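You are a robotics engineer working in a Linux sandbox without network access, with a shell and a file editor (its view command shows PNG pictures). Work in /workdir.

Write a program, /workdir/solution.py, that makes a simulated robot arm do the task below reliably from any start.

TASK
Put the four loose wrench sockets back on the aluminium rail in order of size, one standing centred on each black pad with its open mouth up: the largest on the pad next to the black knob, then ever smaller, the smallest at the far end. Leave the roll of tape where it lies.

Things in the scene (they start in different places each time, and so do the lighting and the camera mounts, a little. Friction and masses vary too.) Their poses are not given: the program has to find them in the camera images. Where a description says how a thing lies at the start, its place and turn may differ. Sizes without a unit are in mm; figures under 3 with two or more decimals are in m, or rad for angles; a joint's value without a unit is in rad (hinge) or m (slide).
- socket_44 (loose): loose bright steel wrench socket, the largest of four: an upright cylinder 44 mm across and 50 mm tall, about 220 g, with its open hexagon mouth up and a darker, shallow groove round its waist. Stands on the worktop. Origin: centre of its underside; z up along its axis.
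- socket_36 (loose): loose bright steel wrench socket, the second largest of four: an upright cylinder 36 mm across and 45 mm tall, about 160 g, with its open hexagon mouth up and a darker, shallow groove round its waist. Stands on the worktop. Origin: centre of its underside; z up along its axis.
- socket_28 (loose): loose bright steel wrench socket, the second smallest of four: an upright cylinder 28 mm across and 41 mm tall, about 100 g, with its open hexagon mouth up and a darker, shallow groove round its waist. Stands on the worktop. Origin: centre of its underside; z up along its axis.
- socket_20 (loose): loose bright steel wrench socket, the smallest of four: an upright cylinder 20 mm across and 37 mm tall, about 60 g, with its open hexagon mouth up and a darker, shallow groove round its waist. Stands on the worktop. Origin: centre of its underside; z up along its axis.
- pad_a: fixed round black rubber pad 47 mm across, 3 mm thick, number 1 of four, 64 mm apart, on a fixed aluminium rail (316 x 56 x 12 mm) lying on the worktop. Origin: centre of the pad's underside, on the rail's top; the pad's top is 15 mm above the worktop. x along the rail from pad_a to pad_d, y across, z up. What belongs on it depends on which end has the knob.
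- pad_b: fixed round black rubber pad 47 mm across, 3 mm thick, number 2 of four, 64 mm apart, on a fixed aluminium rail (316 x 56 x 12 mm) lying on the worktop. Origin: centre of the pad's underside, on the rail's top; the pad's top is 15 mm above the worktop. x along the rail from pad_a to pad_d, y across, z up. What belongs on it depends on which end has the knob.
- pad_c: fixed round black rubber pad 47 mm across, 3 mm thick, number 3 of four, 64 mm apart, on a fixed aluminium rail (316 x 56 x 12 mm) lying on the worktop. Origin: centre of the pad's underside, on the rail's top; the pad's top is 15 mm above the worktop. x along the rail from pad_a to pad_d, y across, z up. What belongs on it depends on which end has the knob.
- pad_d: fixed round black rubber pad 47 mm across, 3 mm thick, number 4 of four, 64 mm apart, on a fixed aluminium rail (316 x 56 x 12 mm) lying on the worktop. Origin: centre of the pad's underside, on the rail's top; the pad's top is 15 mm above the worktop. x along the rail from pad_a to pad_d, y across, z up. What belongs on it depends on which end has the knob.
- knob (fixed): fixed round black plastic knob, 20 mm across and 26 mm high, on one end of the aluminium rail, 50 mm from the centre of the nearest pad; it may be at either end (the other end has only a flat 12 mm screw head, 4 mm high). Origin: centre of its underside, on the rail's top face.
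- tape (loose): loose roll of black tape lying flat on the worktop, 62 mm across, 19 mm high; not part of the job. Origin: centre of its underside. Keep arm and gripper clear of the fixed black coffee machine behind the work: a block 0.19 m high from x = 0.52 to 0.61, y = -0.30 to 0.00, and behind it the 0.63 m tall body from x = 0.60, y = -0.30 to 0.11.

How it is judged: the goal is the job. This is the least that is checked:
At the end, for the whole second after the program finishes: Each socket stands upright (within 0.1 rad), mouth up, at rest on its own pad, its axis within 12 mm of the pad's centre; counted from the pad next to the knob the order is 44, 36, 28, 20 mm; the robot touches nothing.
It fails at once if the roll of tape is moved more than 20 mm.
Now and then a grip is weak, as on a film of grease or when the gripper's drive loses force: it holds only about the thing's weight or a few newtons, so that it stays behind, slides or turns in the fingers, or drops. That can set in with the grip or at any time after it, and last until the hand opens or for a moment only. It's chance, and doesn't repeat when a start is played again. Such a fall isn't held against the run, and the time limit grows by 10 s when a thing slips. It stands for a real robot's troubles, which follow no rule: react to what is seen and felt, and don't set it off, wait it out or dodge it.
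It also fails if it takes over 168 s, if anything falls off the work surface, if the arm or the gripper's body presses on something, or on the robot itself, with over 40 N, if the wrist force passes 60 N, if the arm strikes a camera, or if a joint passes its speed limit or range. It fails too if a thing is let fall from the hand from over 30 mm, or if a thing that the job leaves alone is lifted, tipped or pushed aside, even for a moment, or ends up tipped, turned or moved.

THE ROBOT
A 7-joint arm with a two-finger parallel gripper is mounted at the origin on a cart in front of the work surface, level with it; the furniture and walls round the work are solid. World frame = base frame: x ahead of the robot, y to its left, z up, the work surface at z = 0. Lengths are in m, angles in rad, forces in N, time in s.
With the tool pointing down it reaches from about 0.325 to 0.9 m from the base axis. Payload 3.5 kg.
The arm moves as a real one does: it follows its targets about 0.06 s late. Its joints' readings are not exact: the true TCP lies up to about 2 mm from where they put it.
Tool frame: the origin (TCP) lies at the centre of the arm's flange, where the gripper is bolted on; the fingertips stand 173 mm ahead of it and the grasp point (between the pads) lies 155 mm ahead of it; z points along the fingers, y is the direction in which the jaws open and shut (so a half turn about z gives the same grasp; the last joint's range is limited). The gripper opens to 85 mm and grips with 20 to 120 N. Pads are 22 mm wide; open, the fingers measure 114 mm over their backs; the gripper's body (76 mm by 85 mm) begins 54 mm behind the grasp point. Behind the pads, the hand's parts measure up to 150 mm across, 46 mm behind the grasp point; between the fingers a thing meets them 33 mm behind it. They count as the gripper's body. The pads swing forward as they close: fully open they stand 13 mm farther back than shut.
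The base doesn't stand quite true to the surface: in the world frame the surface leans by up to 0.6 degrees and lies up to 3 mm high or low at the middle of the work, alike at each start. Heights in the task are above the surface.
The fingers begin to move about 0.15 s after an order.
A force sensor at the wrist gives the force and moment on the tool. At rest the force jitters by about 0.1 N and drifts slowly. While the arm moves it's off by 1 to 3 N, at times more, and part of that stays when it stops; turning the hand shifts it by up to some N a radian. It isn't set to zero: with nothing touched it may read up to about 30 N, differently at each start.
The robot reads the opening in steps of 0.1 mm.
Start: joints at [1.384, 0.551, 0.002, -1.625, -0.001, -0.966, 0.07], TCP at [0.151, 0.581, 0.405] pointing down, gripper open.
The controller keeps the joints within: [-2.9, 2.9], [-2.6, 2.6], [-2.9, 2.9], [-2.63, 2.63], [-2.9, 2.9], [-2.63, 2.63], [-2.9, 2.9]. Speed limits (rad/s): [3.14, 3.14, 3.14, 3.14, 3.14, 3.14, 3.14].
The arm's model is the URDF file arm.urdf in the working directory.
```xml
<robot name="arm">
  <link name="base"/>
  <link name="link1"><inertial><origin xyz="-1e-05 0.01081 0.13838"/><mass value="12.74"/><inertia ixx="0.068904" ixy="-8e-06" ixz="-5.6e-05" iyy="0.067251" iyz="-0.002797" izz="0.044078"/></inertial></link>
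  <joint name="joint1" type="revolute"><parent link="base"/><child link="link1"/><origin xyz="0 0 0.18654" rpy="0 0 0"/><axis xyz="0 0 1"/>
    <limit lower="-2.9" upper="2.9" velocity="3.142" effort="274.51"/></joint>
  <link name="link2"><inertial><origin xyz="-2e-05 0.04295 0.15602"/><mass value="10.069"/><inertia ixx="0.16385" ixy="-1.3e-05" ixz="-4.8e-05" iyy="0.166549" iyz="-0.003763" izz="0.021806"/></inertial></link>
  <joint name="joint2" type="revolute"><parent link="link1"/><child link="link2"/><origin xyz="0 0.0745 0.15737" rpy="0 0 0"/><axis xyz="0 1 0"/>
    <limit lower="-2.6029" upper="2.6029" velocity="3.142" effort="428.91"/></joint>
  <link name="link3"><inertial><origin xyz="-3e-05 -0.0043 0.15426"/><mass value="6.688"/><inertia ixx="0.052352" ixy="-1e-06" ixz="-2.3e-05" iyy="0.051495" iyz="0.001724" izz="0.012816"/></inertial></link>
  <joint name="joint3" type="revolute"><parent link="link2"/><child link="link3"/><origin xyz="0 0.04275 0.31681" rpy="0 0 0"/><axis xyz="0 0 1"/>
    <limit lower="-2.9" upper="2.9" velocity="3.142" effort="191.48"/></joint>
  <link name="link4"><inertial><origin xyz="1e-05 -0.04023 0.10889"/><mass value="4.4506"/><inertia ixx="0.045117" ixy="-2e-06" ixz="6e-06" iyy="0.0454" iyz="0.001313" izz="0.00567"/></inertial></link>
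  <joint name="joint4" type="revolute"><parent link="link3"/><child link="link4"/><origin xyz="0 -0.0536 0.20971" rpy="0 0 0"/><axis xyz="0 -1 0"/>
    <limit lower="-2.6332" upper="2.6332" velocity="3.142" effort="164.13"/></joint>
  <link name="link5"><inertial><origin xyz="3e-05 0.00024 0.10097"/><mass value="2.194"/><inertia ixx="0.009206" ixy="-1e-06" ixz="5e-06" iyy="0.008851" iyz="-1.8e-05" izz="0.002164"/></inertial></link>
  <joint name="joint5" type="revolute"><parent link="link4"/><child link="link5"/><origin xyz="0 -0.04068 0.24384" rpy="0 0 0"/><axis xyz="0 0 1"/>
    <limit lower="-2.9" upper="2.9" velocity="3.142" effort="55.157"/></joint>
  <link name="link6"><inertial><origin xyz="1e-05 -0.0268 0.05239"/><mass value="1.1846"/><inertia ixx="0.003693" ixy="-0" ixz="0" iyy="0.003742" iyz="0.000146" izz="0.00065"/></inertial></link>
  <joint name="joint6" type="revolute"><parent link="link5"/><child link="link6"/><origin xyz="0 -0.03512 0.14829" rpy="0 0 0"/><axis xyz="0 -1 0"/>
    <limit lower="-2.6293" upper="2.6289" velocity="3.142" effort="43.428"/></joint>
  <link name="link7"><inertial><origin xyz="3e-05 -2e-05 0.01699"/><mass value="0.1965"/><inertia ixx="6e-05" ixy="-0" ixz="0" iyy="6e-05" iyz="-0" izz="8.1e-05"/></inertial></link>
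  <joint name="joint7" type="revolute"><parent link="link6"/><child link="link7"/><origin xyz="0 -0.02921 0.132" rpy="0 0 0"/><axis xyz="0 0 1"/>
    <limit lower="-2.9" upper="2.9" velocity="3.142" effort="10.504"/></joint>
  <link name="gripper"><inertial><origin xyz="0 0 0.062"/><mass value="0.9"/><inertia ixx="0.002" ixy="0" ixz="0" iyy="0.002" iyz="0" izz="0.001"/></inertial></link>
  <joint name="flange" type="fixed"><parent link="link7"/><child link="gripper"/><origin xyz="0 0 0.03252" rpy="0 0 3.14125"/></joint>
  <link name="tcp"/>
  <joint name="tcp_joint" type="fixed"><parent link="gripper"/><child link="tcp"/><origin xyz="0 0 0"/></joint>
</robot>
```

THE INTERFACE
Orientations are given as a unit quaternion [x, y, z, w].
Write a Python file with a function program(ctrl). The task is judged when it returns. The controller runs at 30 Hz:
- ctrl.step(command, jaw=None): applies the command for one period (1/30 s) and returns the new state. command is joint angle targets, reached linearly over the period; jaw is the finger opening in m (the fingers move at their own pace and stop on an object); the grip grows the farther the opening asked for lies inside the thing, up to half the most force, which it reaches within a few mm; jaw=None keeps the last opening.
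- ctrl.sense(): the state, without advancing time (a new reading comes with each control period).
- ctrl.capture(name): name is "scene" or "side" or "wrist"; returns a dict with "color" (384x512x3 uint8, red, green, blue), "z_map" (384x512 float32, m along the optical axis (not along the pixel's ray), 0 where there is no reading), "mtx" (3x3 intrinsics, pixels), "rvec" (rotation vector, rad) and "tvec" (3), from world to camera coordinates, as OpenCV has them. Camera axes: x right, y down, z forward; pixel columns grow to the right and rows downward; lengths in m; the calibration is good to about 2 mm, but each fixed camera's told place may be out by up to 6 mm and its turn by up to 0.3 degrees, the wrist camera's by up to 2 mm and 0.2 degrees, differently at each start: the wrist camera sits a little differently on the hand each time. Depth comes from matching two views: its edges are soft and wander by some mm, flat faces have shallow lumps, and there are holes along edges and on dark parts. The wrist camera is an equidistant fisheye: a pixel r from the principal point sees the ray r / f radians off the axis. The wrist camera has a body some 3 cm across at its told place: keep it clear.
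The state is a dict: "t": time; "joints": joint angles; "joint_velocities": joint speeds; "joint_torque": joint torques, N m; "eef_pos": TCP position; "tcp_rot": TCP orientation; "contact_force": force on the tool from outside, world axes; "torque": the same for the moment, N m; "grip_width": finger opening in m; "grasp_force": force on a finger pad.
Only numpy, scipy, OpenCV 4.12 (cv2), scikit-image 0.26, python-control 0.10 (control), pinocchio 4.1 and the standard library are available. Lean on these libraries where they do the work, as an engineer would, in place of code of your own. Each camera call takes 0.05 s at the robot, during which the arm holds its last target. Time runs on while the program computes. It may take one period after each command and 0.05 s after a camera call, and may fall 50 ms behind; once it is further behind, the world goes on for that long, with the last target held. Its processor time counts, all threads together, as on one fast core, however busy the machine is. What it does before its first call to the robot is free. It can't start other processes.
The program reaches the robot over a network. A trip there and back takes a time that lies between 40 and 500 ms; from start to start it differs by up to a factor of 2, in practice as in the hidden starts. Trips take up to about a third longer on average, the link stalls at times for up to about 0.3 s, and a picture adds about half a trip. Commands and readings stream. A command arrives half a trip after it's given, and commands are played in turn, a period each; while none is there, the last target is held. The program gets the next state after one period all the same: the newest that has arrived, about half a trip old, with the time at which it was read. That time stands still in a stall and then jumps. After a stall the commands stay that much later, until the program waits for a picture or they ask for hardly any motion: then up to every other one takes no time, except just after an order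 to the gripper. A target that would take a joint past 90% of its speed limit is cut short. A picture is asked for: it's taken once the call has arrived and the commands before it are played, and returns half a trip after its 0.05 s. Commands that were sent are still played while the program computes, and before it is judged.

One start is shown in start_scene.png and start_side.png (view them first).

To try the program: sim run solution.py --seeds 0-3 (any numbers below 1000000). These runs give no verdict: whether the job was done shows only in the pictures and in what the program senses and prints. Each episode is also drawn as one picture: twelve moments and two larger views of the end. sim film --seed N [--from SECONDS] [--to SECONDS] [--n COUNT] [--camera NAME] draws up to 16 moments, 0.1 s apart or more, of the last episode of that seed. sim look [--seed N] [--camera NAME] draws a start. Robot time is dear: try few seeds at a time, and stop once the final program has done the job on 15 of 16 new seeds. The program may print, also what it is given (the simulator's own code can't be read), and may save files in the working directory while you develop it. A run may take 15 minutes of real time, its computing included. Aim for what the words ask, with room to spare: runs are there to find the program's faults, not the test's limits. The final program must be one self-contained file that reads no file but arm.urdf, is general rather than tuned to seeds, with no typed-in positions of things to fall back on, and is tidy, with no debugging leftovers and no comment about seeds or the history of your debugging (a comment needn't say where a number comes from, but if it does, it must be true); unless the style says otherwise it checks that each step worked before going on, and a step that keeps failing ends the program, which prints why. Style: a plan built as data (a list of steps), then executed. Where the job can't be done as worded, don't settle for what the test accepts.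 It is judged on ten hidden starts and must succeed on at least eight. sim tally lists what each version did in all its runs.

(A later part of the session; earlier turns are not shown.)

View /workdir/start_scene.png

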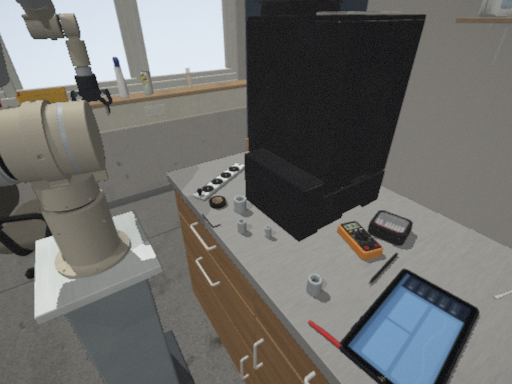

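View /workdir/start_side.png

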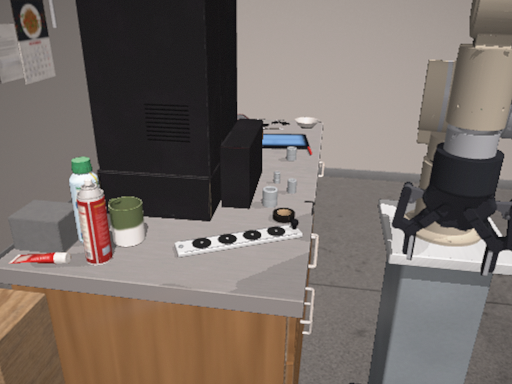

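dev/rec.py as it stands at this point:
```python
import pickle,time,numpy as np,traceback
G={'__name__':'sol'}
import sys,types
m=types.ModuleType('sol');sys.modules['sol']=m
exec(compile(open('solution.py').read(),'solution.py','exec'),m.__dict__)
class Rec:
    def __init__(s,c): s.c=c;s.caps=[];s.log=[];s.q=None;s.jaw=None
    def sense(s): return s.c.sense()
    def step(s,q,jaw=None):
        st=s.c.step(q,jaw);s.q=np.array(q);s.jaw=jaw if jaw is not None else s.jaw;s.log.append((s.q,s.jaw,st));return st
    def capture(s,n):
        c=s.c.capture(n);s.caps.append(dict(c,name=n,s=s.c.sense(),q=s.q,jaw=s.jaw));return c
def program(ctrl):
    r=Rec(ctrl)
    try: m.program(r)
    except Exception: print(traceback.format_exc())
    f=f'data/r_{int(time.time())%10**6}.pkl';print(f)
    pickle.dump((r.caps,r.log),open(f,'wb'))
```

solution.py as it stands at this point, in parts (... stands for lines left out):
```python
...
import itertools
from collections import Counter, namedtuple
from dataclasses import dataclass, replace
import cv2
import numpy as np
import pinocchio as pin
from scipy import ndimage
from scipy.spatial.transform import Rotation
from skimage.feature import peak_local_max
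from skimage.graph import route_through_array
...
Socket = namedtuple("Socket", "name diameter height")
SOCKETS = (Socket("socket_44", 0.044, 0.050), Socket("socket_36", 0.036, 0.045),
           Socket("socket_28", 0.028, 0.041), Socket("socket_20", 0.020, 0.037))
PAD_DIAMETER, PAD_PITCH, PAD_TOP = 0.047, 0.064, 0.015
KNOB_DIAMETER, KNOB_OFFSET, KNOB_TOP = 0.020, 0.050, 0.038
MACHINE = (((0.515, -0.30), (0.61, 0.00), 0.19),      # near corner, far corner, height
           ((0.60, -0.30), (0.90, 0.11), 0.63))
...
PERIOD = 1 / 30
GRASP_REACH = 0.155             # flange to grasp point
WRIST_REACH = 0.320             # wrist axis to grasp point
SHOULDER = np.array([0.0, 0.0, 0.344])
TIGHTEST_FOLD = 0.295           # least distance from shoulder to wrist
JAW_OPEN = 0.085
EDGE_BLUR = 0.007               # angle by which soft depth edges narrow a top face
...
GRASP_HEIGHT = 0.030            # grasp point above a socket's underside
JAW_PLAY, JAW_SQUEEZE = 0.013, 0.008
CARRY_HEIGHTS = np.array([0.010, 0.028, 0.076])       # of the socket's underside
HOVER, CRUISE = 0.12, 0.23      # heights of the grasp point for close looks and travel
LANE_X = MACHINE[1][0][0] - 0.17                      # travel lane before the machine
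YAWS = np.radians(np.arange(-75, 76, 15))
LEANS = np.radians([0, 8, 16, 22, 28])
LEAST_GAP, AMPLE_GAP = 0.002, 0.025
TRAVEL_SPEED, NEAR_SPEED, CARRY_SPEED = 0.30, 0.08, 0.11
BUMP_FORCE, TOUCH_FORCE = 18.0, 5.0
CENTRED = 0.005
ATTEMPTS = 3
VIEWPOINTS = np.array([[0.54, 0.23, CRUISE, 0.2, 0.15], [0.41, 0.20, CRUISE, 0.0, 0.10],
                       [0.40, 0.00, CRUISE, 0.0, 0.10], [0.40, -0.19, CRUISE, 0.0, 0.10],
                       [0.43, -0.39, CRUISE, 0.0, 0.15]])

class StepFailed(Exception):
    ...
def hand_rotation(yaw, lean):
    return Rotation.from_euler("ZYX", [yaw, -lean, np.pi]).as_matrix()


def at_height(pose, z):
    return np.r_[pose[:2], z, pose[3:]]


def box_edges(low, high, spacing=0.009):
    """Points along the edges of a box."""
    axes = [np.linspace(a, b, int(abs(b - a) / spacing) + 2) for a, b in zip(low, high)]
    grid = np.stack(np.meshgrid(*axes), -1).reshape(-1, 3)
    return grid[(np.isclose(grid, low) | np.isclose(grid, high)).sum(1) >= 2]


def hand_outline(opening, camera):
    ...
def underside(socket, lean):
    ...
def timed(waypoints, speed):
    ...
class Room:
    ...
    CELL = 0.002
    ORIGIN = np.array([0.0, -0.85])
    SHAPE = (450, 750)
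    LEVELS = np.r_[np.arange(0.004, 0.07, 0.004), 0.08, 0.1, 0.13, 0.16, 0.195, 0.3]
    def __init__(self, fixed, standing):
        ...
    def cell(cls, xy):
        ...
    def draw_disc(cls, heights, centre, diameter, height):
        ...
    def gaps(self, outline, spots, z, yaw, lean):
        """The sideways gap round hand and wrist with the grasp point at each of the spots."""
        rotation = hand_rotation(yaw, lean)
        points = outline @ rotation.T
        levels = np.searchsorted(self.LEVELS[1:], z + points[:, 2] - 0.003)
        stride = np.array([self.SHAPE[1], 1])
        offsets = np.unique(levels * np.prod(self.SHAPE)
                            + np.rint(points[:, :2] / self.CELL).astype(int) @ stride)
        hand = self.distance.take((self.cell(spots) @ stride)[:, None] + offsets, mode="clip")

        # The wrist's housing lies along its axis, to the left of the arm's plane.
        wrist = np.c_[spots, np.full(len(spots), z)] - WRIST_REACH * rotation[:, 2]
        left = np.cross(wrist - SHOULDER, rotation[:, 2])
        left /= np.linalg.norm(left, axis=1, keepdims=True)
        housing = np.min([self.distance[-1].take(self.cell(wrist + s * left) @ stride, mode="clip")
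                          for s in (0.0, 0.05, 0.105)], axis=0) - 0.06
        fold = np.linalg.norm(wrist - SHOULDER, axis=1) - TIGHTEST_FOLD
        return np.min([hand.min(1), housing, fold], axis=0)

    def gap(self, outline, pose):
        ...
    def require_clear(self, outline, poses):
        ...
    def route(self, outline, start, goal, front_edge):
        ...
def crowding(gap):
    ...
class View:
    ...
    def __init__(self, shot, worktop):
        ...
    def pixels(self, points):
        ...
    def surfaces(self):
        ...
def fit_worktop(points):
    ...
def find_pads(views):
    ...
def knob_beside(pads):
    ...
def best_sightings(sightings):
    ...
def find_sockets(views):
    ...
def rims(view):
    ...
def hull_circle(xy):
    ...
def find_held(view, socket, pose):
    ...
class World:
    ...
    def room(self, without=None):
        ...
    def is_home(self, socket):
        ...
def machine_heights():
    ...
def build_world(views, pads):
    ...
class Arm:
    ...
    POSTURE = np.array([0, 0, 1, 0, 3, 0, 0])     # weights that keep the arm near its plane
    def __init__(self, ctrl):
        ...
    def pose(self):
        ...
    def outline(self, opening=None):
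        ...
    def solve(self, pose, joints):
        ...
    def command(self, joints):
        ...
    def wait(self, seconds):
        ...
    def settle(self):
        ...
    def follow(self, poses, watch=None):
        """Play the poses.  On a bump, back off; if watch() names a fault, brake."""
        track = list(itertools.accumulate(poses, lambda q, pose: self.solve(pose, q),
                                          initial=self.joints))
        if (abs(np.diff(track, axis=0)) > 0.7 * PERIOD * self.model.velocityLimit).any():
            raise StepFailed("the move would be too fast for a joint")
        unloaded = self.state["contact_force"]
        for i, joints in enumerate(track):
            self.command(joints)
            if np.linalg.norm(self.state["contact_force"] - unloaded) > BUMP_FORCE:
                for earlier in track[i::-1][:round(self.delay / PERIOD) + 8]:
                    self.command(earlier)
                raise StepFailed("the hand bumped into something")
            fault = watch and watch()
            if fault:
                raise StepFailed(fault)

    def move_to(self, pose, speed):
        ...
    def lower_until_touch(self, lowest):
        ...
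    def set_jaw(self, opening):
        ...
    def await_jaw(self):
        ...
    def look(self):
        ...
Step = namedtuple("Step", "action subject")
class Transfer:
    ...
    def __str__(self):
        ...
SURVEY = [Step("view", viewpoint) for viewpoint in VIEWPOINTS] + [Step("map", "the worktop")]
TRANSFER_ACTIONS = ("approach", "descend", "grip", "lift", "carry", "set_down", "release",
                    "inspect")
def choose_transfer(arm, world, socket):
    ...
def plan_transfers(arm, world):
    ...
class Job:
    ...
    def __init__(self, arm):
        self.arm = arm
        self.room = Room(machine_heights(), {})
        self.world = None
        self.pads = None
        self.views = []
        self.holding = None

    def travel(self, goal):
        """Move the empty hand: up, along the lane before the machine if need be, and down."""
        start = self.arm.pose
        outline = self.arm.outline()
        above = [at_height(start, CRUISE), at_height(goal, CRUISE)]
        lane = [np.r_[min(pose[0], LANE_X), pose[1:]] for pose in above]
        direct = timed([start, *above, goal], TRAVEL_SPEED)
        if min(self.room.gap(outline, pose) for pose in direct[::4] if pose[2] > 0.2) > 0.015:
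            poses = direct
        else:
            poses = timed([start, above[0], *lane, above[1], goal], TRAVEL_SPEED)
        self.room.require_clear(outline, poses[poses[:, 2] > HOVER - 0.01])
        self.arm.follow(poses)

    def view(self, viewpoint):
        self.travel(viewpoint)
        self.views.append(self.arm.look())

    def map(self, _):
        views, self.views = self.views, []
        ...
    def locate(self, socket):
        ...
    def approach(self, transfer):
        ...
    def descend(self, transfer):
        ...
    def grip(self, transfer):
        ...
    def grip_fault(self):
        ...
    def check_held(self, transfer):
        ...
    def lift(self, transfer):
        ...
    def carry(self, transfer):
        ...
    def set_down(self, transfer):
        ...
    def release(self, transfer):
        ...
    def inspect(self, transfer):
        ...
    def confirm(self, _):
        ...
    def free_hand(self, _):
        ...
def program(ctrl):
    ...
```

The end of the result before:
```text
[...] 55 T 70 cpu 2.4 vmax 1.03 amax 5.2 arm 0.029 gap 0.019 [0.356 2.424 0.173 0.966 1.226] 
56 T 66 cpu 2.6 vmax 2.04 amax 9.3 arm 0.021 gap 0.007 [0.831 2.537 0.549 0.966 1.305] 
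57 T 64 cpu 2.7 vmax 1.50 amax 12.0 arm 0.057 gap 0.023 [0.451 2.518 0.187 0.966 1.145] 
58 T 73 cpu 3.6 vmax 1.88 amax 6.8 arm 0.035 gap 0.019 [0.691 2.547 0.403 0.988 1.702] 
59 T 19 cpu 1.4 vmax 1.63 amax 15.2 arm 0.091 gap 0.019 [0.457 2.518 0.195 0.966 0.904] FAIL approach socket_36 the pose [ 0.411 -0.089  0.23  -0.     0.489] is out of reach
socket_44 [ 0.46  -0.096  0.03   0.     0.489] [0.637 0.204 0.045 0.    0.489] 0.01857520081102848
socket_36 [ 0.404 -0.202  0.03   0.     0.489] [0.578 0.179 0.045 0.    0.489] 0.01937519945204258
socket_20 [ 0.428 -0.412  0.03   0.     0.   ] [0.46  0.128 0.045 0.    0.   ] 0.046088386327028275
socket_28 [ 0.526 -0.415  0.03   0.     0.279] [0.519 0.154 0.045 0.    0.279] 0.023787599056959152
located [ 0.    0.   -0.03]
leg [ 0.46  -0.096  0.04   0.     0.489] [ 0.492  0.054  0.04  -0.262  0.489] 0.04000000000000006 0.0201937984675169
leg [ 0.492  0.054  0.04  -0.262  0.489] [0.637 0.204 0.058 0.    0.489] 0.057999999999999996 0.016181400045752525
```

```bash
cd /workdir; python3 - <<'E'
s=open('solution.py').read()
a=s.index("    def travel(self");b=s.index("    def view(self")
s=s[:a]+'''    def travel(self, goal):
        """Move the empty hand: up, along the lane before the machine if need be, and down."""
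        start = self.arm.pose
        outline = self.arm.outline()
        first, last = cruising(start), cruising(goal)
        lane = [np.r_[min(pose[0], LANE_X), pose[1:4], 0.1] for pose in (first, last)]
        short = np.linalg.norm(first[:2] - last[:2]) < 0.25
        if short and all(self.room.gap(outline, pose) > 0.015
                         for pose in np.linspace(first, last, 9)):
            lane = []
        poses = timed([start, first, *lane, last, goal], TRAVEL_SPEED)
        self.room.require_clear(outline, poses[poses[:, 2] > HOVER - 0.01])
        self.arm.follow(poses)

'''+s[b:]
s=s.replace('''def box_edges(''','''def cruising(pose):
    """The pose at travel height, leaning no more than keeps the wrist away from the base."""
    spare = np.clip((np.hypot(*pose[:2]) - 0.37) / WRIST_REACH, 0, 1)
    return np.r_[pose[:2], CRUISE, pose[3], min(pose[4], np.arcsin(spare))]


def box_edges(''',1)
s=s.replace('''        track = list(itertools.accumulate(poses, lambda q, pose: self.solve(pose, q),
                                          initial=self.joints))
        if (abs(np.diff(track, axis=0)) > 0.7 * PERIOD * self.model.velocityLimit).any():
            raise StepFailed("the move would be too fast for a joint")
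''','''        track = np.array(list(itertools.accumulate(
            poses, lambda joints, pose: self.solve(pose, joints), initial=self.joints)))
        haste = abs(np.diff(track, axis=0)).max() / (JOINT_SPEED * PERIOD)
        if haste > 3:
            raise StepFailed("the move would swing the arm about")
        if haste > 1:
            track = ndimage.zoom(track, (haste, 1), order=1, mode="nearest")
''')
s=s.replace("BUMP_FORCE, TOUCH","JOINT_SPEED = 1.5\nBUMP_FORCE, TOUCH").replace("0.002, 0.025","0.002, 0.022")
open('solution.py','w').write(s)
E
export OMP_NUM_THREADS=1 OPENBLAS_NUM_THREADS=1; for i in 0 1 2 3; do python3 dev/offline.py $((i*40)) $((i*40+40)) > /tmp/o$i & done; wait; cat /tmp/o? | grep -A14 FAIL; cat /tmp/o? | grep ' T ' | awk '{if($3>T)T=$3; if($7>v)v=$7; if($9>a)a=$9; if(m==""||$11<m)m=$11; if(g==""||$13<g)g=$13; if($15>q)q=$15}END{print NR,T,v,a,m,g,q}'
```

```text
96 T 30 cpu 1.8 vmax 1.21 amax 4.7 arm 0.045 gap 0.021 [0.595 2.61  0.198 0.966 1.621] FAIL carry socket_44 the pose [ 0.394 -0.017  0.049  0.785  0.384] is out of reach
socket_36 [ 0.409 -0.225  0.03   0.     0.   ] [0.568 0.222 0.045 0.    0.   ] 0.02500000037252903
socket_44 [ 0.528 -0.372  0.03   0.785  0.384] [0.625 0.252 0.045 0.262 0.384] 0.021000001579523087
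socket_28 [ 0.458 -0.387  0.03   0.     0.14 ] [0.511 0.192 0.045 0.    0.14 ] 0.023393800482153893
socket_20 [ 0.464 -0.464  0.03   0.     0.   ] [0.455 0.162 0.045 0.    0.   ] 0.029393799602985382
located [ 0.    0.   -0.03]
leg [ 0.409 -0.225  0.04   0.    -0.   ] [ 0.402  0.055  0.04  -0.175  0.   ] 0.04000000000000006 0.017393799498677254
leg [ 0.402  0.055  0.04  -0.175  0.   ] [ 0.568  0.222  0.058 -0.     0.   ] 0.05799999999999998 0.020581398159265518
located [ 0.    0.   -0.03]
leg [ 0.528 -0.372  0.04   0.785  0.384] [ 0.392 -0.022  0.04   0.785  0.384] 0.04000000000000006 0.011793799698352814
leg [ 0.392 -0.022  0.04   0.785  0.384] [0.562 0.318 0.04  0.262 0.384] 0.05800000000000001 0.010999999940395355

97 T 67 cpu 2.2 vmax 1.49 amax 5.8 arm 0.027 gap 0.019 [0.51  2.424 0.132 0.966 1.579] 
98 T 69 cpu 3.0 vmax 1.34 amax 6.8 arm 0.027 gap 0.021 [0.561 2.358 0.091 0.966 1.525] 
99 T 66 cpu 2.8 vmax 1.41 amax 6.7 arm 0.034 gap 0.019 [0.453 2.484 0.084 0.966 1.156] 
--
120 T 28 cpu 1.4 vmax 1.48 amax 12.5 arm 0.093 gap 0.013 [0.713 2.59  0.201 0.966 1.121] FAIL carry socket_44 the pose [0.412 0.107 0.058 1.047 0.489] is out of reach
socket_36 [ 0.391 -0.22   0.03   0.     0.   ] [0.448 0.162 0.045 0.    0.   ] 0.043000005185604095
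socket_44 [ 0.48  -0.272  0.03   0.     0.489] [0.394 0.128 0.045 1.047 0.489] 0.013000000268220901
socket_28 [ 0.446 -0.367  0.03  -0.262  0.   ] [0.502 0.196 0.045 0.    0.   ] 0.021393800154328346
socket_20 [ 0.476 -0.426  0.03   0.     0.14 ] [0.557 0.23  0.045 0.    0.14 ] 0.023393800482153893
located [ 0.    0.   -0.03]
leg [ 0.391 -0.22   0.04  -0.     0.   ] [ 0.397 -0.02   0.04   0.     0.   ] 0.04000000000000012 0.03018139861524105
leg [ 0.397 -0.02   0.04   0.     0.   ] [0.448 0.162 0.058 0.    0.   ] 0.05799999999999998 0.02496899850666523
located [ 0.    0.   -0.03]
leg [ 0.48  -0.272  0.04  -0.     0.489] [ 0.425 -0.012  0.04   0.96   0.489] 0.04000000000000023 0.013000000268220901
leg [ 0.425 -0.012  0.04   0.96   0.489] [0.394 0.128 0.058 1.047 0.489] 0.05800000000000002 0.013787600211799145

121 T 70 cpu 2.8 vmax 1.50 amax 13.5 arm 0.031 gap 0.021 [0.711 2.511 0.225 0.966 0.922] 
122 T 63 cpu 2.6 vmax 1.25 amax 4.6 arm 0.029 gap 0.021 [0.258 2.515 0.062 0.966 1.224] 
123 T 68 cpu 2.7 vmax 1.49 amax 8.3 arm 0.036 gap 0.017 [0.754 2.58  0.233 1.206 2.122] 
--
153 T 42 cpu 2.0 vmax 1.44 amax 5.3 arm 0.033 gap 0.015 [0.399 2.46  0.208 1.212 2.073] FAIL carry socket_44 the pose [ 0.396 -0.075  0.04   0.785  0.489] is out of reach
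socket_28 [ 0.454 -0.152  0.03   0.     0.384] [0.548 0.184 0.045 0.    0.384] 0.02500000037252903
socket_20 [ 0.398 -0.288  0.03   0.     0.   ] [0.6   0.221 0.045 0.    0.   ] 0.023787599056959152
socket_44 [ 0.555 -0.346  0.03   1.309  0.489] [0.443 0.11  0.045 0.524 0.489] 0.015000000596046448
socket_36 [ 0.452 -0.423  0.03   0.     0.   ] [0.495 0.147 0.045 0.262 0.   ] 0.022968998178839684
located [ 0.    0.   -0.03]
leg [ 0.454 -0.152  0.04  -0.     0.384] [ 0.532  0.091  0.04  -0.175  0.384] 0.05799999999999998 0.017781399190425873
leg [ 0.532  0.091  0.04  -0.175  0.384] [ 0.548  0.184  0.058 -0.     0.384] 0.05799999999999998 0.01900000125169754
located [ 0.    0.   -0.03]
leg [ 0.398 -0.288  0.04  -0.     0.   ] [ 0.402  0.012  0.04  -0.175 -0.   ] 0.04000000000000001 0.022968998178839684
leg [ 0.402  0.012  0.04  -0.175  0.   ] [ 0.542  0.262  0.04  -0.262  0.   ] 0.05799999999999998 0.017781399190425873
leg [ 0.542  0.262  0.04  -0.262  0.   ] [0.6   0.221 0.058 0.    0.   ] 0.05800000000000002 0.023768998682498932
located [ 0.    0.   -0.03]
leg [ 0.555 -0.346  0.04   1.309  0.489] [ 0.392 -0.046  0.04   0.785  0.489] 0.04 0.015000000596046448

154 T 55 cpu 1.8 vmax 1.50 amax 5.0 arm 0.027 gap 0.020 [0.789 2.564 0.209 1.211 2.121] FAIL carry socket_44 the pose [ 0.392 -0.023  0.058  1.047  0.489] is out of reach
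socket_36 [ 0.385 -0.018  0.03   0.     0.   ] [ 0.562  0.187  0.045 -0.262  0.   ] 0.022482190281152725
socket_28 [ 0.397 -0.124  0.03   0.     0.   ] [0.503 0.162 0.045 0.    0.   ] 0.0257875993847847
socket_20 [ 0.445 -0.208  0.03   0.     0.279] [0.444 0.137 0.045 0.    0.279] 0.021000001579523087
socket_44 [ 0.542 -0.353  0.03   1.309  0.489] [0.621 0.212 0.045 0.262 0.489] 0.01978759840130806
located [ 0.    0.   -0.03]
leg [ 0.385 -0.018  0.04   0.     0.   ] [ 0.425  0.052  0.04  -0.524 -0.   ] 0.04000000000000001 0.0201937984675169
leg [ 0.425  0.052  0.04  -0.524  0.   ] [ 0.562  0.187  0.058 -0.262  0.   ] 0.05800000000000001 0.01857520081102848
located [ 0.    0.   -0.03]
leg [ 0.397 -0.124  0.04   0.     0.   ] [ 0.482  0.076  0.04  -0.175 -0.   ] 0.040000000000000174 0.016575200483202934
leg [ 0.482  0.076  0.04  -0.175  0.   ] [ 0.503  0.162  0.058 -0.     0.   ] 0.05799999999999998 0.020968999713659286
located [ 0.    0.   -0.03]
leg [ 0.445 -0.208  0.04   0.     0.279] [ 0.392 -0.048  0.04   0.262  0.279] 0.04 0.019998133919249983
leg [ 0.392 -0.048  0.04   0.262  0.279] [ 0.422  0.058  0.04  -0.175  0.279] 0.05800000000000002 0.017410208592278542
leg [ 0.422  0.058  0.04  -0.175  0.279] [0.444 0.137 0.058 0.    0.279] 0.057999999999999996 0.020575199276208878
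160 76 1.51 17.9 0.011 0.006 2.61
```

```bash
cd /workdir; python3 - <<'E'
s=open('solution.py').read()
s=s.replace('''        fold = np.linalg.norm(wrist - SHOULDER, axis=1) - TIGHTEST_FOLD
''','''        # The links' sideways offsets fold the elbow tighter when that plane tips to the right.
        fold = (np.linalg.norm(wrist - SHOULDER, axis=1) - TIGHTEST_FOLD
                - 0.09 * np.maximum(left[:, 2], 0))
''')
open('solution.py','w').write(s)
E
cat > dev/off.sh <<'E'
export OMP_NUM_THREADS=1 OPENBLAS_NUM_THREADS=1; for i in 0 1 2 3; do python3 dev/offline.py $((i*50)) $((i*50+50)) > /tmp/o$i & done; wait; cat /tmp/o? | grep -A4 FAIL; cat /tmp/o? | grep ' T ' | tr -d '[]' | awk '{if($3>T)T=$3; if($7>v)v=$7; if($9>a)a=$9; if(m==""||$11<m)m=$11; if(g==""||$13<g)g=$13; if($15>q)q=$15}END{print NR,T,v,a,m,g,q}'
E
bash dev/off.sh; sim run dev/rec.py --seeds 1
```

```text
120 T 31 cpu 1.3 vmax 1.48 amax 12.5 arm 0.093 gap 0.013 [0.831 2.597 0.201 0.966 1.538] FAIL release socket_44 the pose [0.394 0.128 0.083 1.309 0.489] is out of reach
socket_36 [ 0.391 -0.22   0.03   0.     0.   ] [0.448 0.162 0.045 0.    0.   ] 0.043000005185604095
socket_44 [ 0.48  -0.272  0.03   0.     0.489] [0.394 0.128 0.045 1.309 0.489] 0.013000000268220901
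socket_28 [ 0.446 -0.367  0.03  -0.262  0.   ] [0.502 0.196 0.045 0.    0.   ] 0.021393800154328346
socket_20 [ 0.476 -0.426  0.03   0.     0.14 ] [0.557 0.23  0.045 0.    0.14 ] 0.023393800482153893
--
154 T 57 cpu 1.9 vmax 1.50 amax 5.2 arm 0.027 gap 0.020 [0.853 2.6   0.209 1.211 2.121] FAIL carry socket_44 the pose [0.392 0.101 0.076 1.309 0.489] is out of reach
socket_36 [ 0.385 -0.018  0.03   0.     0.   ] [ 0.562  0.187  0.045 -0.262  0.   ] 0.022482190281152725
socket_28 [ 0.397 -0.124  0.03   0.     0.   ] [0.503 0.162 0.045 0.    0.   ] 0.0257875993847847
socket_20 [ 0.445 -0.208  0.03   0.     0.279] [0.444 0.137 0.045 0.    0.279] 0.021000001579523087
socket_44 [ 0.542 -0.353  0.03   1.309  0.489] [0.621 0.212 0.045 0.262 0.489] 0.01978759840130806
200 77 1.51 17.9 0.011 0.006 2.6
seed 1: ran (88.28 s, 1.78 s of it while the program computed)
  peaks (forces smoothed over 0.04 s; joint_speed as a share of its limit): {'wrist_N': 11.63, 'joint_speed': 0.47}
  printed:
    0.2 view [0.54 0.23 0.23 0.2  0.15]
    3.5 view [0.41 0.2  0.23 0.   0.1 ]
    4.9 view [0.4  0.   0.23 0.   0.1 ]
    6.5 view [ 0.4  -0.19  0.23  0.    0.1 ]
    8.1 view [ 0.43 -0.39  0.23  0.    0.15]
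    9.8 map the worktop
    socket_44 [ 0.462 -0.07   0.03   0.524  0.384] [0.462 0.148 0.045 0.262 0.384] 0.015000000596046448
    socket_28 [ 0.439 -0.14   0.03   0.     0.279] [0.57  0.217 0.045 0.    0.279] 0.02500000037252903
    socket_20 [ 0.409 -0.231  0.03   0.     0.   ] [0.623 0.252 0.045 0.    0.   ] 0.02500000037252903
    socket_36 [ 0.473 -0.412  0.03   0.     0.14 ] [0.516 0.183 0.045 0.524 0.14 ] 0.023000000044703484
    9.8 approach socket_44
    located [ 0.00078554 -0.00051804 -0.03      ]
    13.1 descend socket_44
    14.8 grip socket_44
    15.4 lift socket_44
    held 0.04365044818346459 5736
    in hand [ 0.0003 -0.0006 -0.0303] tilt 0.004063048444398442 0.043193999999999996 37.844433188438416
    16.2 carry socket_44
    leg [ 0.463 -0.07   0.04   0.524  0.384] [ 0.477  0.06   0.04  -0.     0.384] 0.04000000000000008 0.017000000923871994
    held 0.042881468368175496 5671
    in hand [-0.0007  0.001  -0.0316] tilt 0.0003175471971883475 0.043193999999999996 37.779858112335205
    leg [0.477 0.06  0.04  0.    0.384] [0.462 0.148 0.058 0.262 0.384] 0.05800000000000002 0.012181399390101433
    held 0.042872355148887265 5631
    in hand [ 0.      0.0004 -0.0307] tilt 0.0021965459954662856 0.043193999999999996 37.78357207775116
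    20.8 set_down socket_44
    touch 0.0482 0.07
    touch 0.0481 -0.02
    touch 0.0480 -0.14
    touch 0.0479 -0.04
    touch 0.0478 -0.06
    touch 0.0477 -0.25
    touch 0.0476 -0.37
    touch 0.0475 -0.28
    touch 0.0473 -0.17
    touch 0.0472 -0.37
    touch 0.0471 -0.44
    touch 0.0470 -0.31
    touch 0.0469 -0.61
    touch 0.0468 -0.40
    touch 0.0467 -0.40
    touch 0.0465 -0.31
    touch 0.0464 -0.23
    touch 0.0463 -0.17
    touch 0.0462 -0.49
    touch 0.0461 -0.22
    touch 0.0460 -0.32
    touch 0.0459 -0.36
    touch 0.0457 -0.24
    touch 0.0456 0.07
    touch 0.0455 -0.09
    touch 0.0454 -0.11
    touch 0.0453 0.05
    touch 0.0452 -0.11
    touch 0.0451 -0.01
    touch 0.0449 0.05
    touch 0.0448 2.41
    touch 0.0447 3.57
    touch 0.0446 4.68
    touch 0.0445 5.29
    22.9 release socket_44
    24.8 inspect socket_44
    socket_44 is on its pad, 0.4 mm off centre
    25.1 approach socket_28
    located [ 3.75244054e-05  2.20911573e-04 -3.00000000e-02]
    28.3 descend socket_28
    30.0 grip socket_28
    30.6 lift socket_28
    held 0.028124103256988806 2169
    in hand [ 0.0016  0.0001 -0.0303] tilt 0.002752071740143443 0.026358 58.96339952945709
    31.4 carry socket_28
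    leg [ 0.439 -0.14   0.04   0.     0.279] [ 0.48   0.05   0.04  -0.262  0.279] 0.03999999999999998 0.021787598729133606
    held 0.027726978270870728 2125
    in hand [-0.0001  0.0003 -0.0317] tilt 0.007079860720579369 0.026358 58.97502243518829
    leg [ 0.48   0.05   0.04  -0.262  0.279] [0.54  0.12  0.04  0.087 0.279] 0.05800000000000001 0.015799999237060547
    held 0.027785091736121894 2113
    in hand [ 0.0004 -0.0002 -0.0314] tilt 0.006539405501986527 0.026358 58.96750509738922
    leg [0.54  0.12  0.04  0.087 0.279] [0.57  0.217 0.058 0.    0.279] 0.05799999999999998 0.017781399190425873
    held 0.02773114792958408 2120
    in hand [ 0.0007 -0.0001 -0.0315] tilt 0.008072074579066014 0.026358 58.98125767707825
    38.1 set_down socket_28
    touch 0.0490 -0.10
    touch 0.0489 -0.11
    touch 0.0488 -0.10
    touch 0.0487 -0.10
    touch 0.0485 0.06
    touch 0.0484 -0.16
    touch 0.0483 -0.11
    touch 0.0482 -0.14
    touch 0.0481 -0.10
    touch 0.0480 -0.14
    touch 0.0479 -0.13
    touch 0.0477 -0.19
    touch 0.0476 -0.30
    touch 0.0475 -0.33
    touch 0.0474 -0.14
    touch 0.0473 -0.07
    touch 0.0472 -0.35
    touch 0.0471 -0.02
    touch 0.0469 -0.10
    touch 0.0468 -0.07
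    touch 0.0467 -0.17
    touch 0.0466 -0.10
    touch 0.0465 -0.01
    touch 0.0464 -0.07
    touch 0.0463 -0.25
    touch 0.0461 -0.33
    touch 0.0460 -0.33
    touch 0.0460 -0.33
    touch 0.0460 -0.24
    touch 0.0459 -0.50
    touch 0.0458 -0.49
    touch 0.0457 -0.35
    touch 0.0456 -0.26
    touch 0.0455 -0.39
    touch 0.0453 -0.19
    touch 0.0452 -0.11
    touch 0.0451 -0.10
    touch 0.0450 -0.18
    touch 0.0449 -0.21
    touch 0.0448 2.28
    touch 0.0447 3.60
    touch 0.0445 5.45
    40.4 release socket_28
    42.4 inspect socket_28
    socket_28 is on its pad, 1.4 mm off centre
    42.6 approach socket_20
    located [ 1.22404254e-04 -9.69764077e-05 -3.00000000e-02]
    46.5 descend socket_20
    48.2 grip socket_20
    48.8 lift socket_20
    held 0.02071560975849696 995
    in hand [ 0.001  -0.0005 -0.03  ] tilt 0.01670589422891362 0.018078 58.62340986728668
    49.6 carry socket_20
    leg [ 0.41  -0.231  0.04  -0.     0.   ] [0.45  0.049 0.04  0.    0.   ] 0.04000000000000001 0.0201937984675169
    held 0.0206307520168762 991
    in hand [ 0.0009  0.0003 -0.0308] tilt 0.025023114107606867 0.018078 58.62442195415497
    leg [0.45  0.049 0.04  0.    0.   ] [0.57  0.299 0.04  0.    0.   ] 0.05800000000000001 0.0105876000598073
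    held 0.020515522190072154 983
    in hand [ 0.0008 -0.0001 -0.0311] tilt 0.01627425794274373 0.018078 58.56373608112335
    leg [0.57  0.299 0.04  0.    0.   ] [0.623 0.252 0.058 0.    0.   ] 0.05799999999999998 0.023768998682498932
    held 0.02074536723698333 993
    in hand [ 0.0015 -0.0003 -0.0308] tilt 0.0032224397223574496 0.018078 58.585968017578125
    58.7 set_down socket_20
    touch 0.0483 0.17
    touch 0.0482 -0.07
    touch 0.0481 -0.04
    touch 0.0480 -0.09
    touch 0.0479 -0.04
    touch 0.0477 0.01
    touch 0.0476 -0.14
    touch 0.0475 -0.34
    touch 0.0474 -0.23
    touch 0.0473 -0.23
    touch 0.0472 -0.08
    touch 0.0471 -0.10
    touch 0.0469 -0.32
    touch 0.0468 -0.46
    touch 0.0467 -0.25
    touch 0.0466 -0.20
    touch 0.0465 0.05
    touch 0.0464 -0.13
    touch 0.0463 -0.42
    touch 0.0461 -0.16
    touch 0.0460 -0.12
    touch 0.0459 -0.38
    touch 0.0458 -0.22
    touch 0.0457 -0.30
    touch 0.0456 -0.21
    touch 0.0455 -0.08
    touch 0.0453 -0.32
    touch 0.0452 -0.18
    touch 0.0451 2.44
    touch 0.0450 1.84
    touch 0.0449 2.97
    touch 0.0448 4.01
    touch 0.0447 5.06
    60.8 release socket_20
    62.7 inspect socket_20
    socket_20 is on its pad, 1.4 mm off centre
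    63.0 approach socket_36
    located [ 0.00012767  0.00038233 -0.03      ]
    67.8 descend socket_36
    69.5 grip socket_36
    70.1 lift socket_36
    held 0.03569981487635117 3525
    in hand [ 0.0009  0.0006 -0.03  ] tilt 0.0064175036838551285 0.034637999999999995 59.88023221492767
    70.9 carry socket_36
    leg [ 0.473 -0.412  0.04  -0.     0.14 ] [ 0.47   0.048  0.04  -0.175  0.14 ] 0.039999999999999994 0.01978759840130806
    held 0.03580508634320654 3549
    in hand [ 0.0008  0.0004 -0.0305] tilt 0.006600356805597551 0.034637999999999995 59.8504114151001
    leg [ 0.47   0.048  0.04  -0.175  0.14 ] [0.516 0.183 0.058 0.524 0.14 ] 0.05800000000000001 0.014593800529837608
    held 0.035503311443224404 3455
    in hand [ 0.0007  0.0009 -0.0307] tilt 0.007557683360379016 0.034637999999999995 59.84776854515076
    80.9 set_down socket_36
    touch 0.0482 -0.20
    touch 0.0481 -0.30
    touch 0.0480 -0.21
    touch 0.0479 -0.12
    touch 0.0477 -0.18
    touch 0.0476 -0.21
    touch 0.0475 -0.14
    touch 0.0474 -0.20
    touch 0.0473 -0.20
    touch 0.0472 -0.17
    touch 0.0471 -0.17
    touch 0.0469 -0.08
    touch 0.0468 -0.20
    touch 0.0467 -0.16
    touch 0.0466 -0.05
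    touch 0.0465 -0.28
    touch 0.0464 -0.35
    touch 0.0463 -0.21
    touch 0.0461 -0.09
    touch 0.0460 -0.11
    touch 0.0459 -0.26
    touch 0.0458 -0.29
    touch 0.0457 -0.13
    touch 0.0456 -0.03
    touch 0.0455 -0.09
    touch 0.0453 -0.12
    touch 0.0452 -0.02
    touch 0.0451 -0.10
    touch 0.0450 4.04
    touch 0.0449 3.31
    touch 0.0448 5.95
    82.9 release socket_36
    84.8 inspect socket_36
    socket_36 is on its pad, 0.5 mm off centre
    85.1 confirm the rail
    confirm the rail failed: not seen in place: socket_44
    data/r_218779.pkl
seed 1 drawn, picture: /workdir/pics/film_6_1.png
1 run
```

View /workdir/pics/film_6_1.png

```bash
cd /workdir; cat > dev/caps.py <<'E'
import sys,pickle,cv2,numpy as np
caps,log=pickle.load(open(sys.argv[1],'rb'));idx=[int(a) for a in sys.argv[2:]] or range(len(caps))
ims=[]
for i in idx:
    im=caps[i]['color'][...,::-1].copy();cv2.putText(im,'%d t=%.1f'%(i,caps[i]['s']['t']),(5,25),0,.8,(0,0,255),2);ims.append(im)
w=4 if len(ims)<=12 else 7
while len(ims)%w:ims.append(ims[0]*0)
m=np.vstack([np.hstack(ims[i:i+w]) for i in range(0,len(ims),w)])
cv2.imwrite('m.png',cv2.resize(m,None,fx=2048/m.shape[1],fy=2048/m.shape[1],interpolation=cv2.INTER_AREA))
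E
python3 dev/caps.py data/r_218779.pkl
```

View /workdir/m.png

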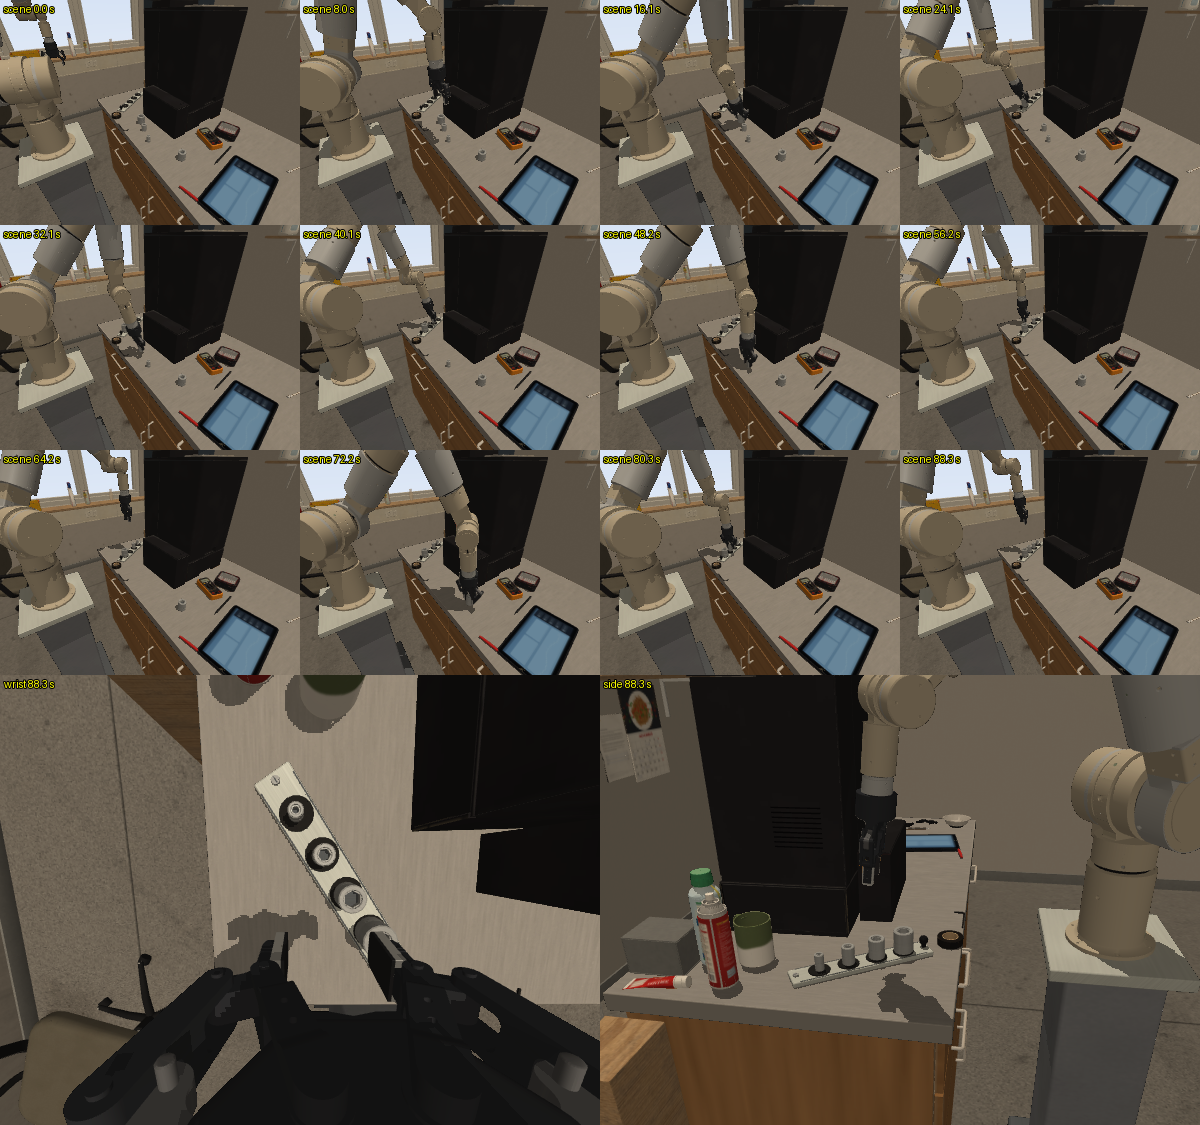

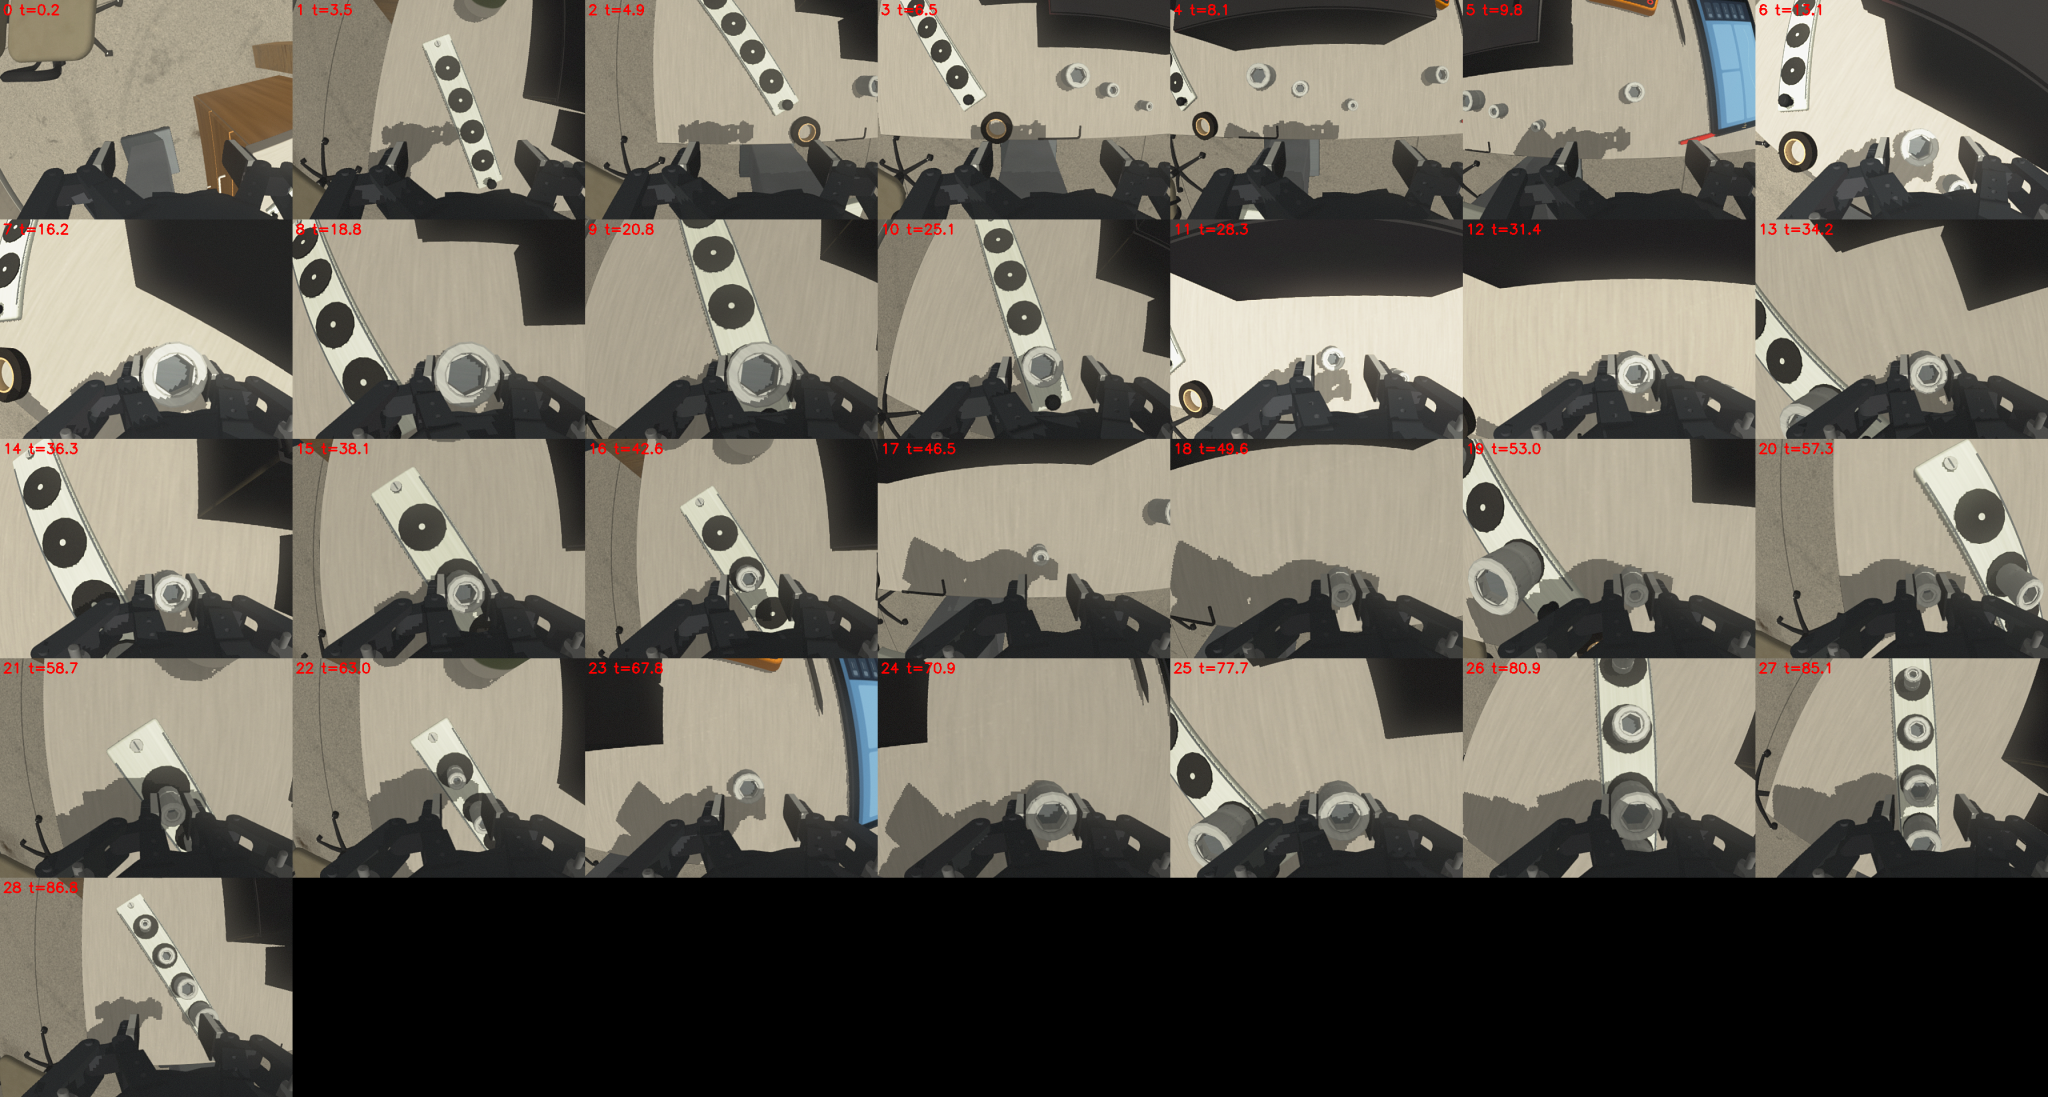

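```bash
cd /workdir; cat > dev/a6.py <<'E'
import sys,pickle;sys.path.insert(0,'.');sys.argv=['',0,0]
exec(open('dev/offline.py').read())
caps,log=pickle.load(open('data/r_218779.pkl','rb'));arm=A()
np.set_printoptions(precision=4)
for c in caps[:14]:
    v=View(c,np.zeros(3));o=[]
    for q in (c['s']['joints'],c['q']):
        arm.joints=q;p=arm.pose;o.append((v.eye-p[:3])@hand_rotation(*p[3:]))
    print(*o)
F=np.array([l[2]['contact_force'] for l in log]);print(F.min(0),F.max(0))
T=np.array([l[2]['t'] for l in log]);print('stalls',(np.diff(T)==0).sum())
r=np.random.default_rng(0);X=[];Y=[]
for i in range(1500):
    az=r.uniform(-.6,.4);rr=r.uniform(.39,.52);p=np.array([rr*np.cos(az),rr*np.sin(az),r.uniform(.03,.12),r.uniform(-1.31,1.31),r.uniform(0,.49)])
    q=np.array([az+.1,.8,0,-2.1,0,-.2,az])
    arm.joints=q;p0=arm.pose
    arm.model.upperPositionLimit=np.ones(7)*9
    try:
        for x in np.linspace(p0,p,15):q=arm.solve(x,q)
    except StepFailed: continue
    R=hand_rotation(*p[3:]);w=p[:3]-WRIST_REACH*R[:,2];l=np.cross(w-SHOULDER,R[:,2]);l/=np.linalg.norm(l)
    d=np.sqrt(.5265**2+.3921**2+2*.5265*.3921*np.cos(q[3]))
    if d<.32:X.append([np.linalg.norm(w-SHOULDER),l[2],np.hypot(*w[:2]),w[2]]);Y.append(d)
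X=np.array(X);Y=np.array(Y)
for name,A_ in (('a',np.c_[X[:,0],X[:,1],np.ones(len(X))]),('b',np.c_[X[:,0],X[:,1],X[:,1]**2,np.ones(len(X))])):
    c=np.linalg.lstsq(A_,Y,rcond=None)[0];print(name,c,(Y-A_@c).std(),(Y-A_@c).min())
for k in (.09,.12,.14):
    g=X[:,0]-k*np.maximum(X[:,1],0);print(k,np.percentile(g-Y,[0,50,100]))
print('limit',np.sqrt(.5265**2+.3921**2+2*.5265*.3921*np.cos(2.61)))
E
python3 dev/a6.py
```

```text
[ 0.0648 -0.0179 -0.1228] [ 0.0633 -0.0179 -0.1164]
[ 0.0648 -0.0177 -0.1235] [ 0.0643 -0.018  -0.1241]
[ 0.065  -0.0179 -0.1238] [ 0.0652 -0.0181 -0.1237]
[ 0.065  -0.0178 -0.1237] [ 0.0649 -0.0178 -0.1241]
[ 0.0648 -0.0179 -0.1235] [ 0.0647 -0.0183 -0.1233]
[ 0.0649 -0.0177 -0.1237] [ 0.0648 -0.0182 -0.1236]
[ 0.0651 -0.018  -0.1237] [ 0.066  -0.0176 -0.1244]
[ 0.0652 -0.0178 -0.124 ] [ 0.0651 -0.0177 -0.1242]
[ 0.0646 -0.0184 -0.1235] [ 0.0639 -0.0186 -0.1233]
[ 0.065  -0.018  -0.1238] [ 0.0648 -0.0179 -0.1238]
[ 0.0649 -0.0179 -0.1237] [ 0.0647 -0.0178 -0.1235]
[ 0.0651 -0.018  -0.1238] [ 0.0656 -0.0177 -0.1249]
[ 0.0653 -0.0179 -0.1241] [ 0.0655 -0.0179 -0.1242]
[ 0.0647 -0.0183 -0.1235] [ 0.0639 -0.0183 -0.1231]
[ -5.5496 -17.4886 -11.0153] [  4.4559 -10.6409   3.842 ]
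stalls 5
a [ 0.8309 -0.1456  0.0528] 0.006815468937536311 -0.028657604118234425
b [ 0.8714 -0.1208 -0.1165  0.0426] 0.005451201526934168 -0.020562809415683392
0.09 [-0.0313  0.0064  0.057 ]
0.12 [-0.0313  0.0006  0.0437]
0.14 [-0.0313 -0.0027  0.0348]
limit 0.27393545550214254
```

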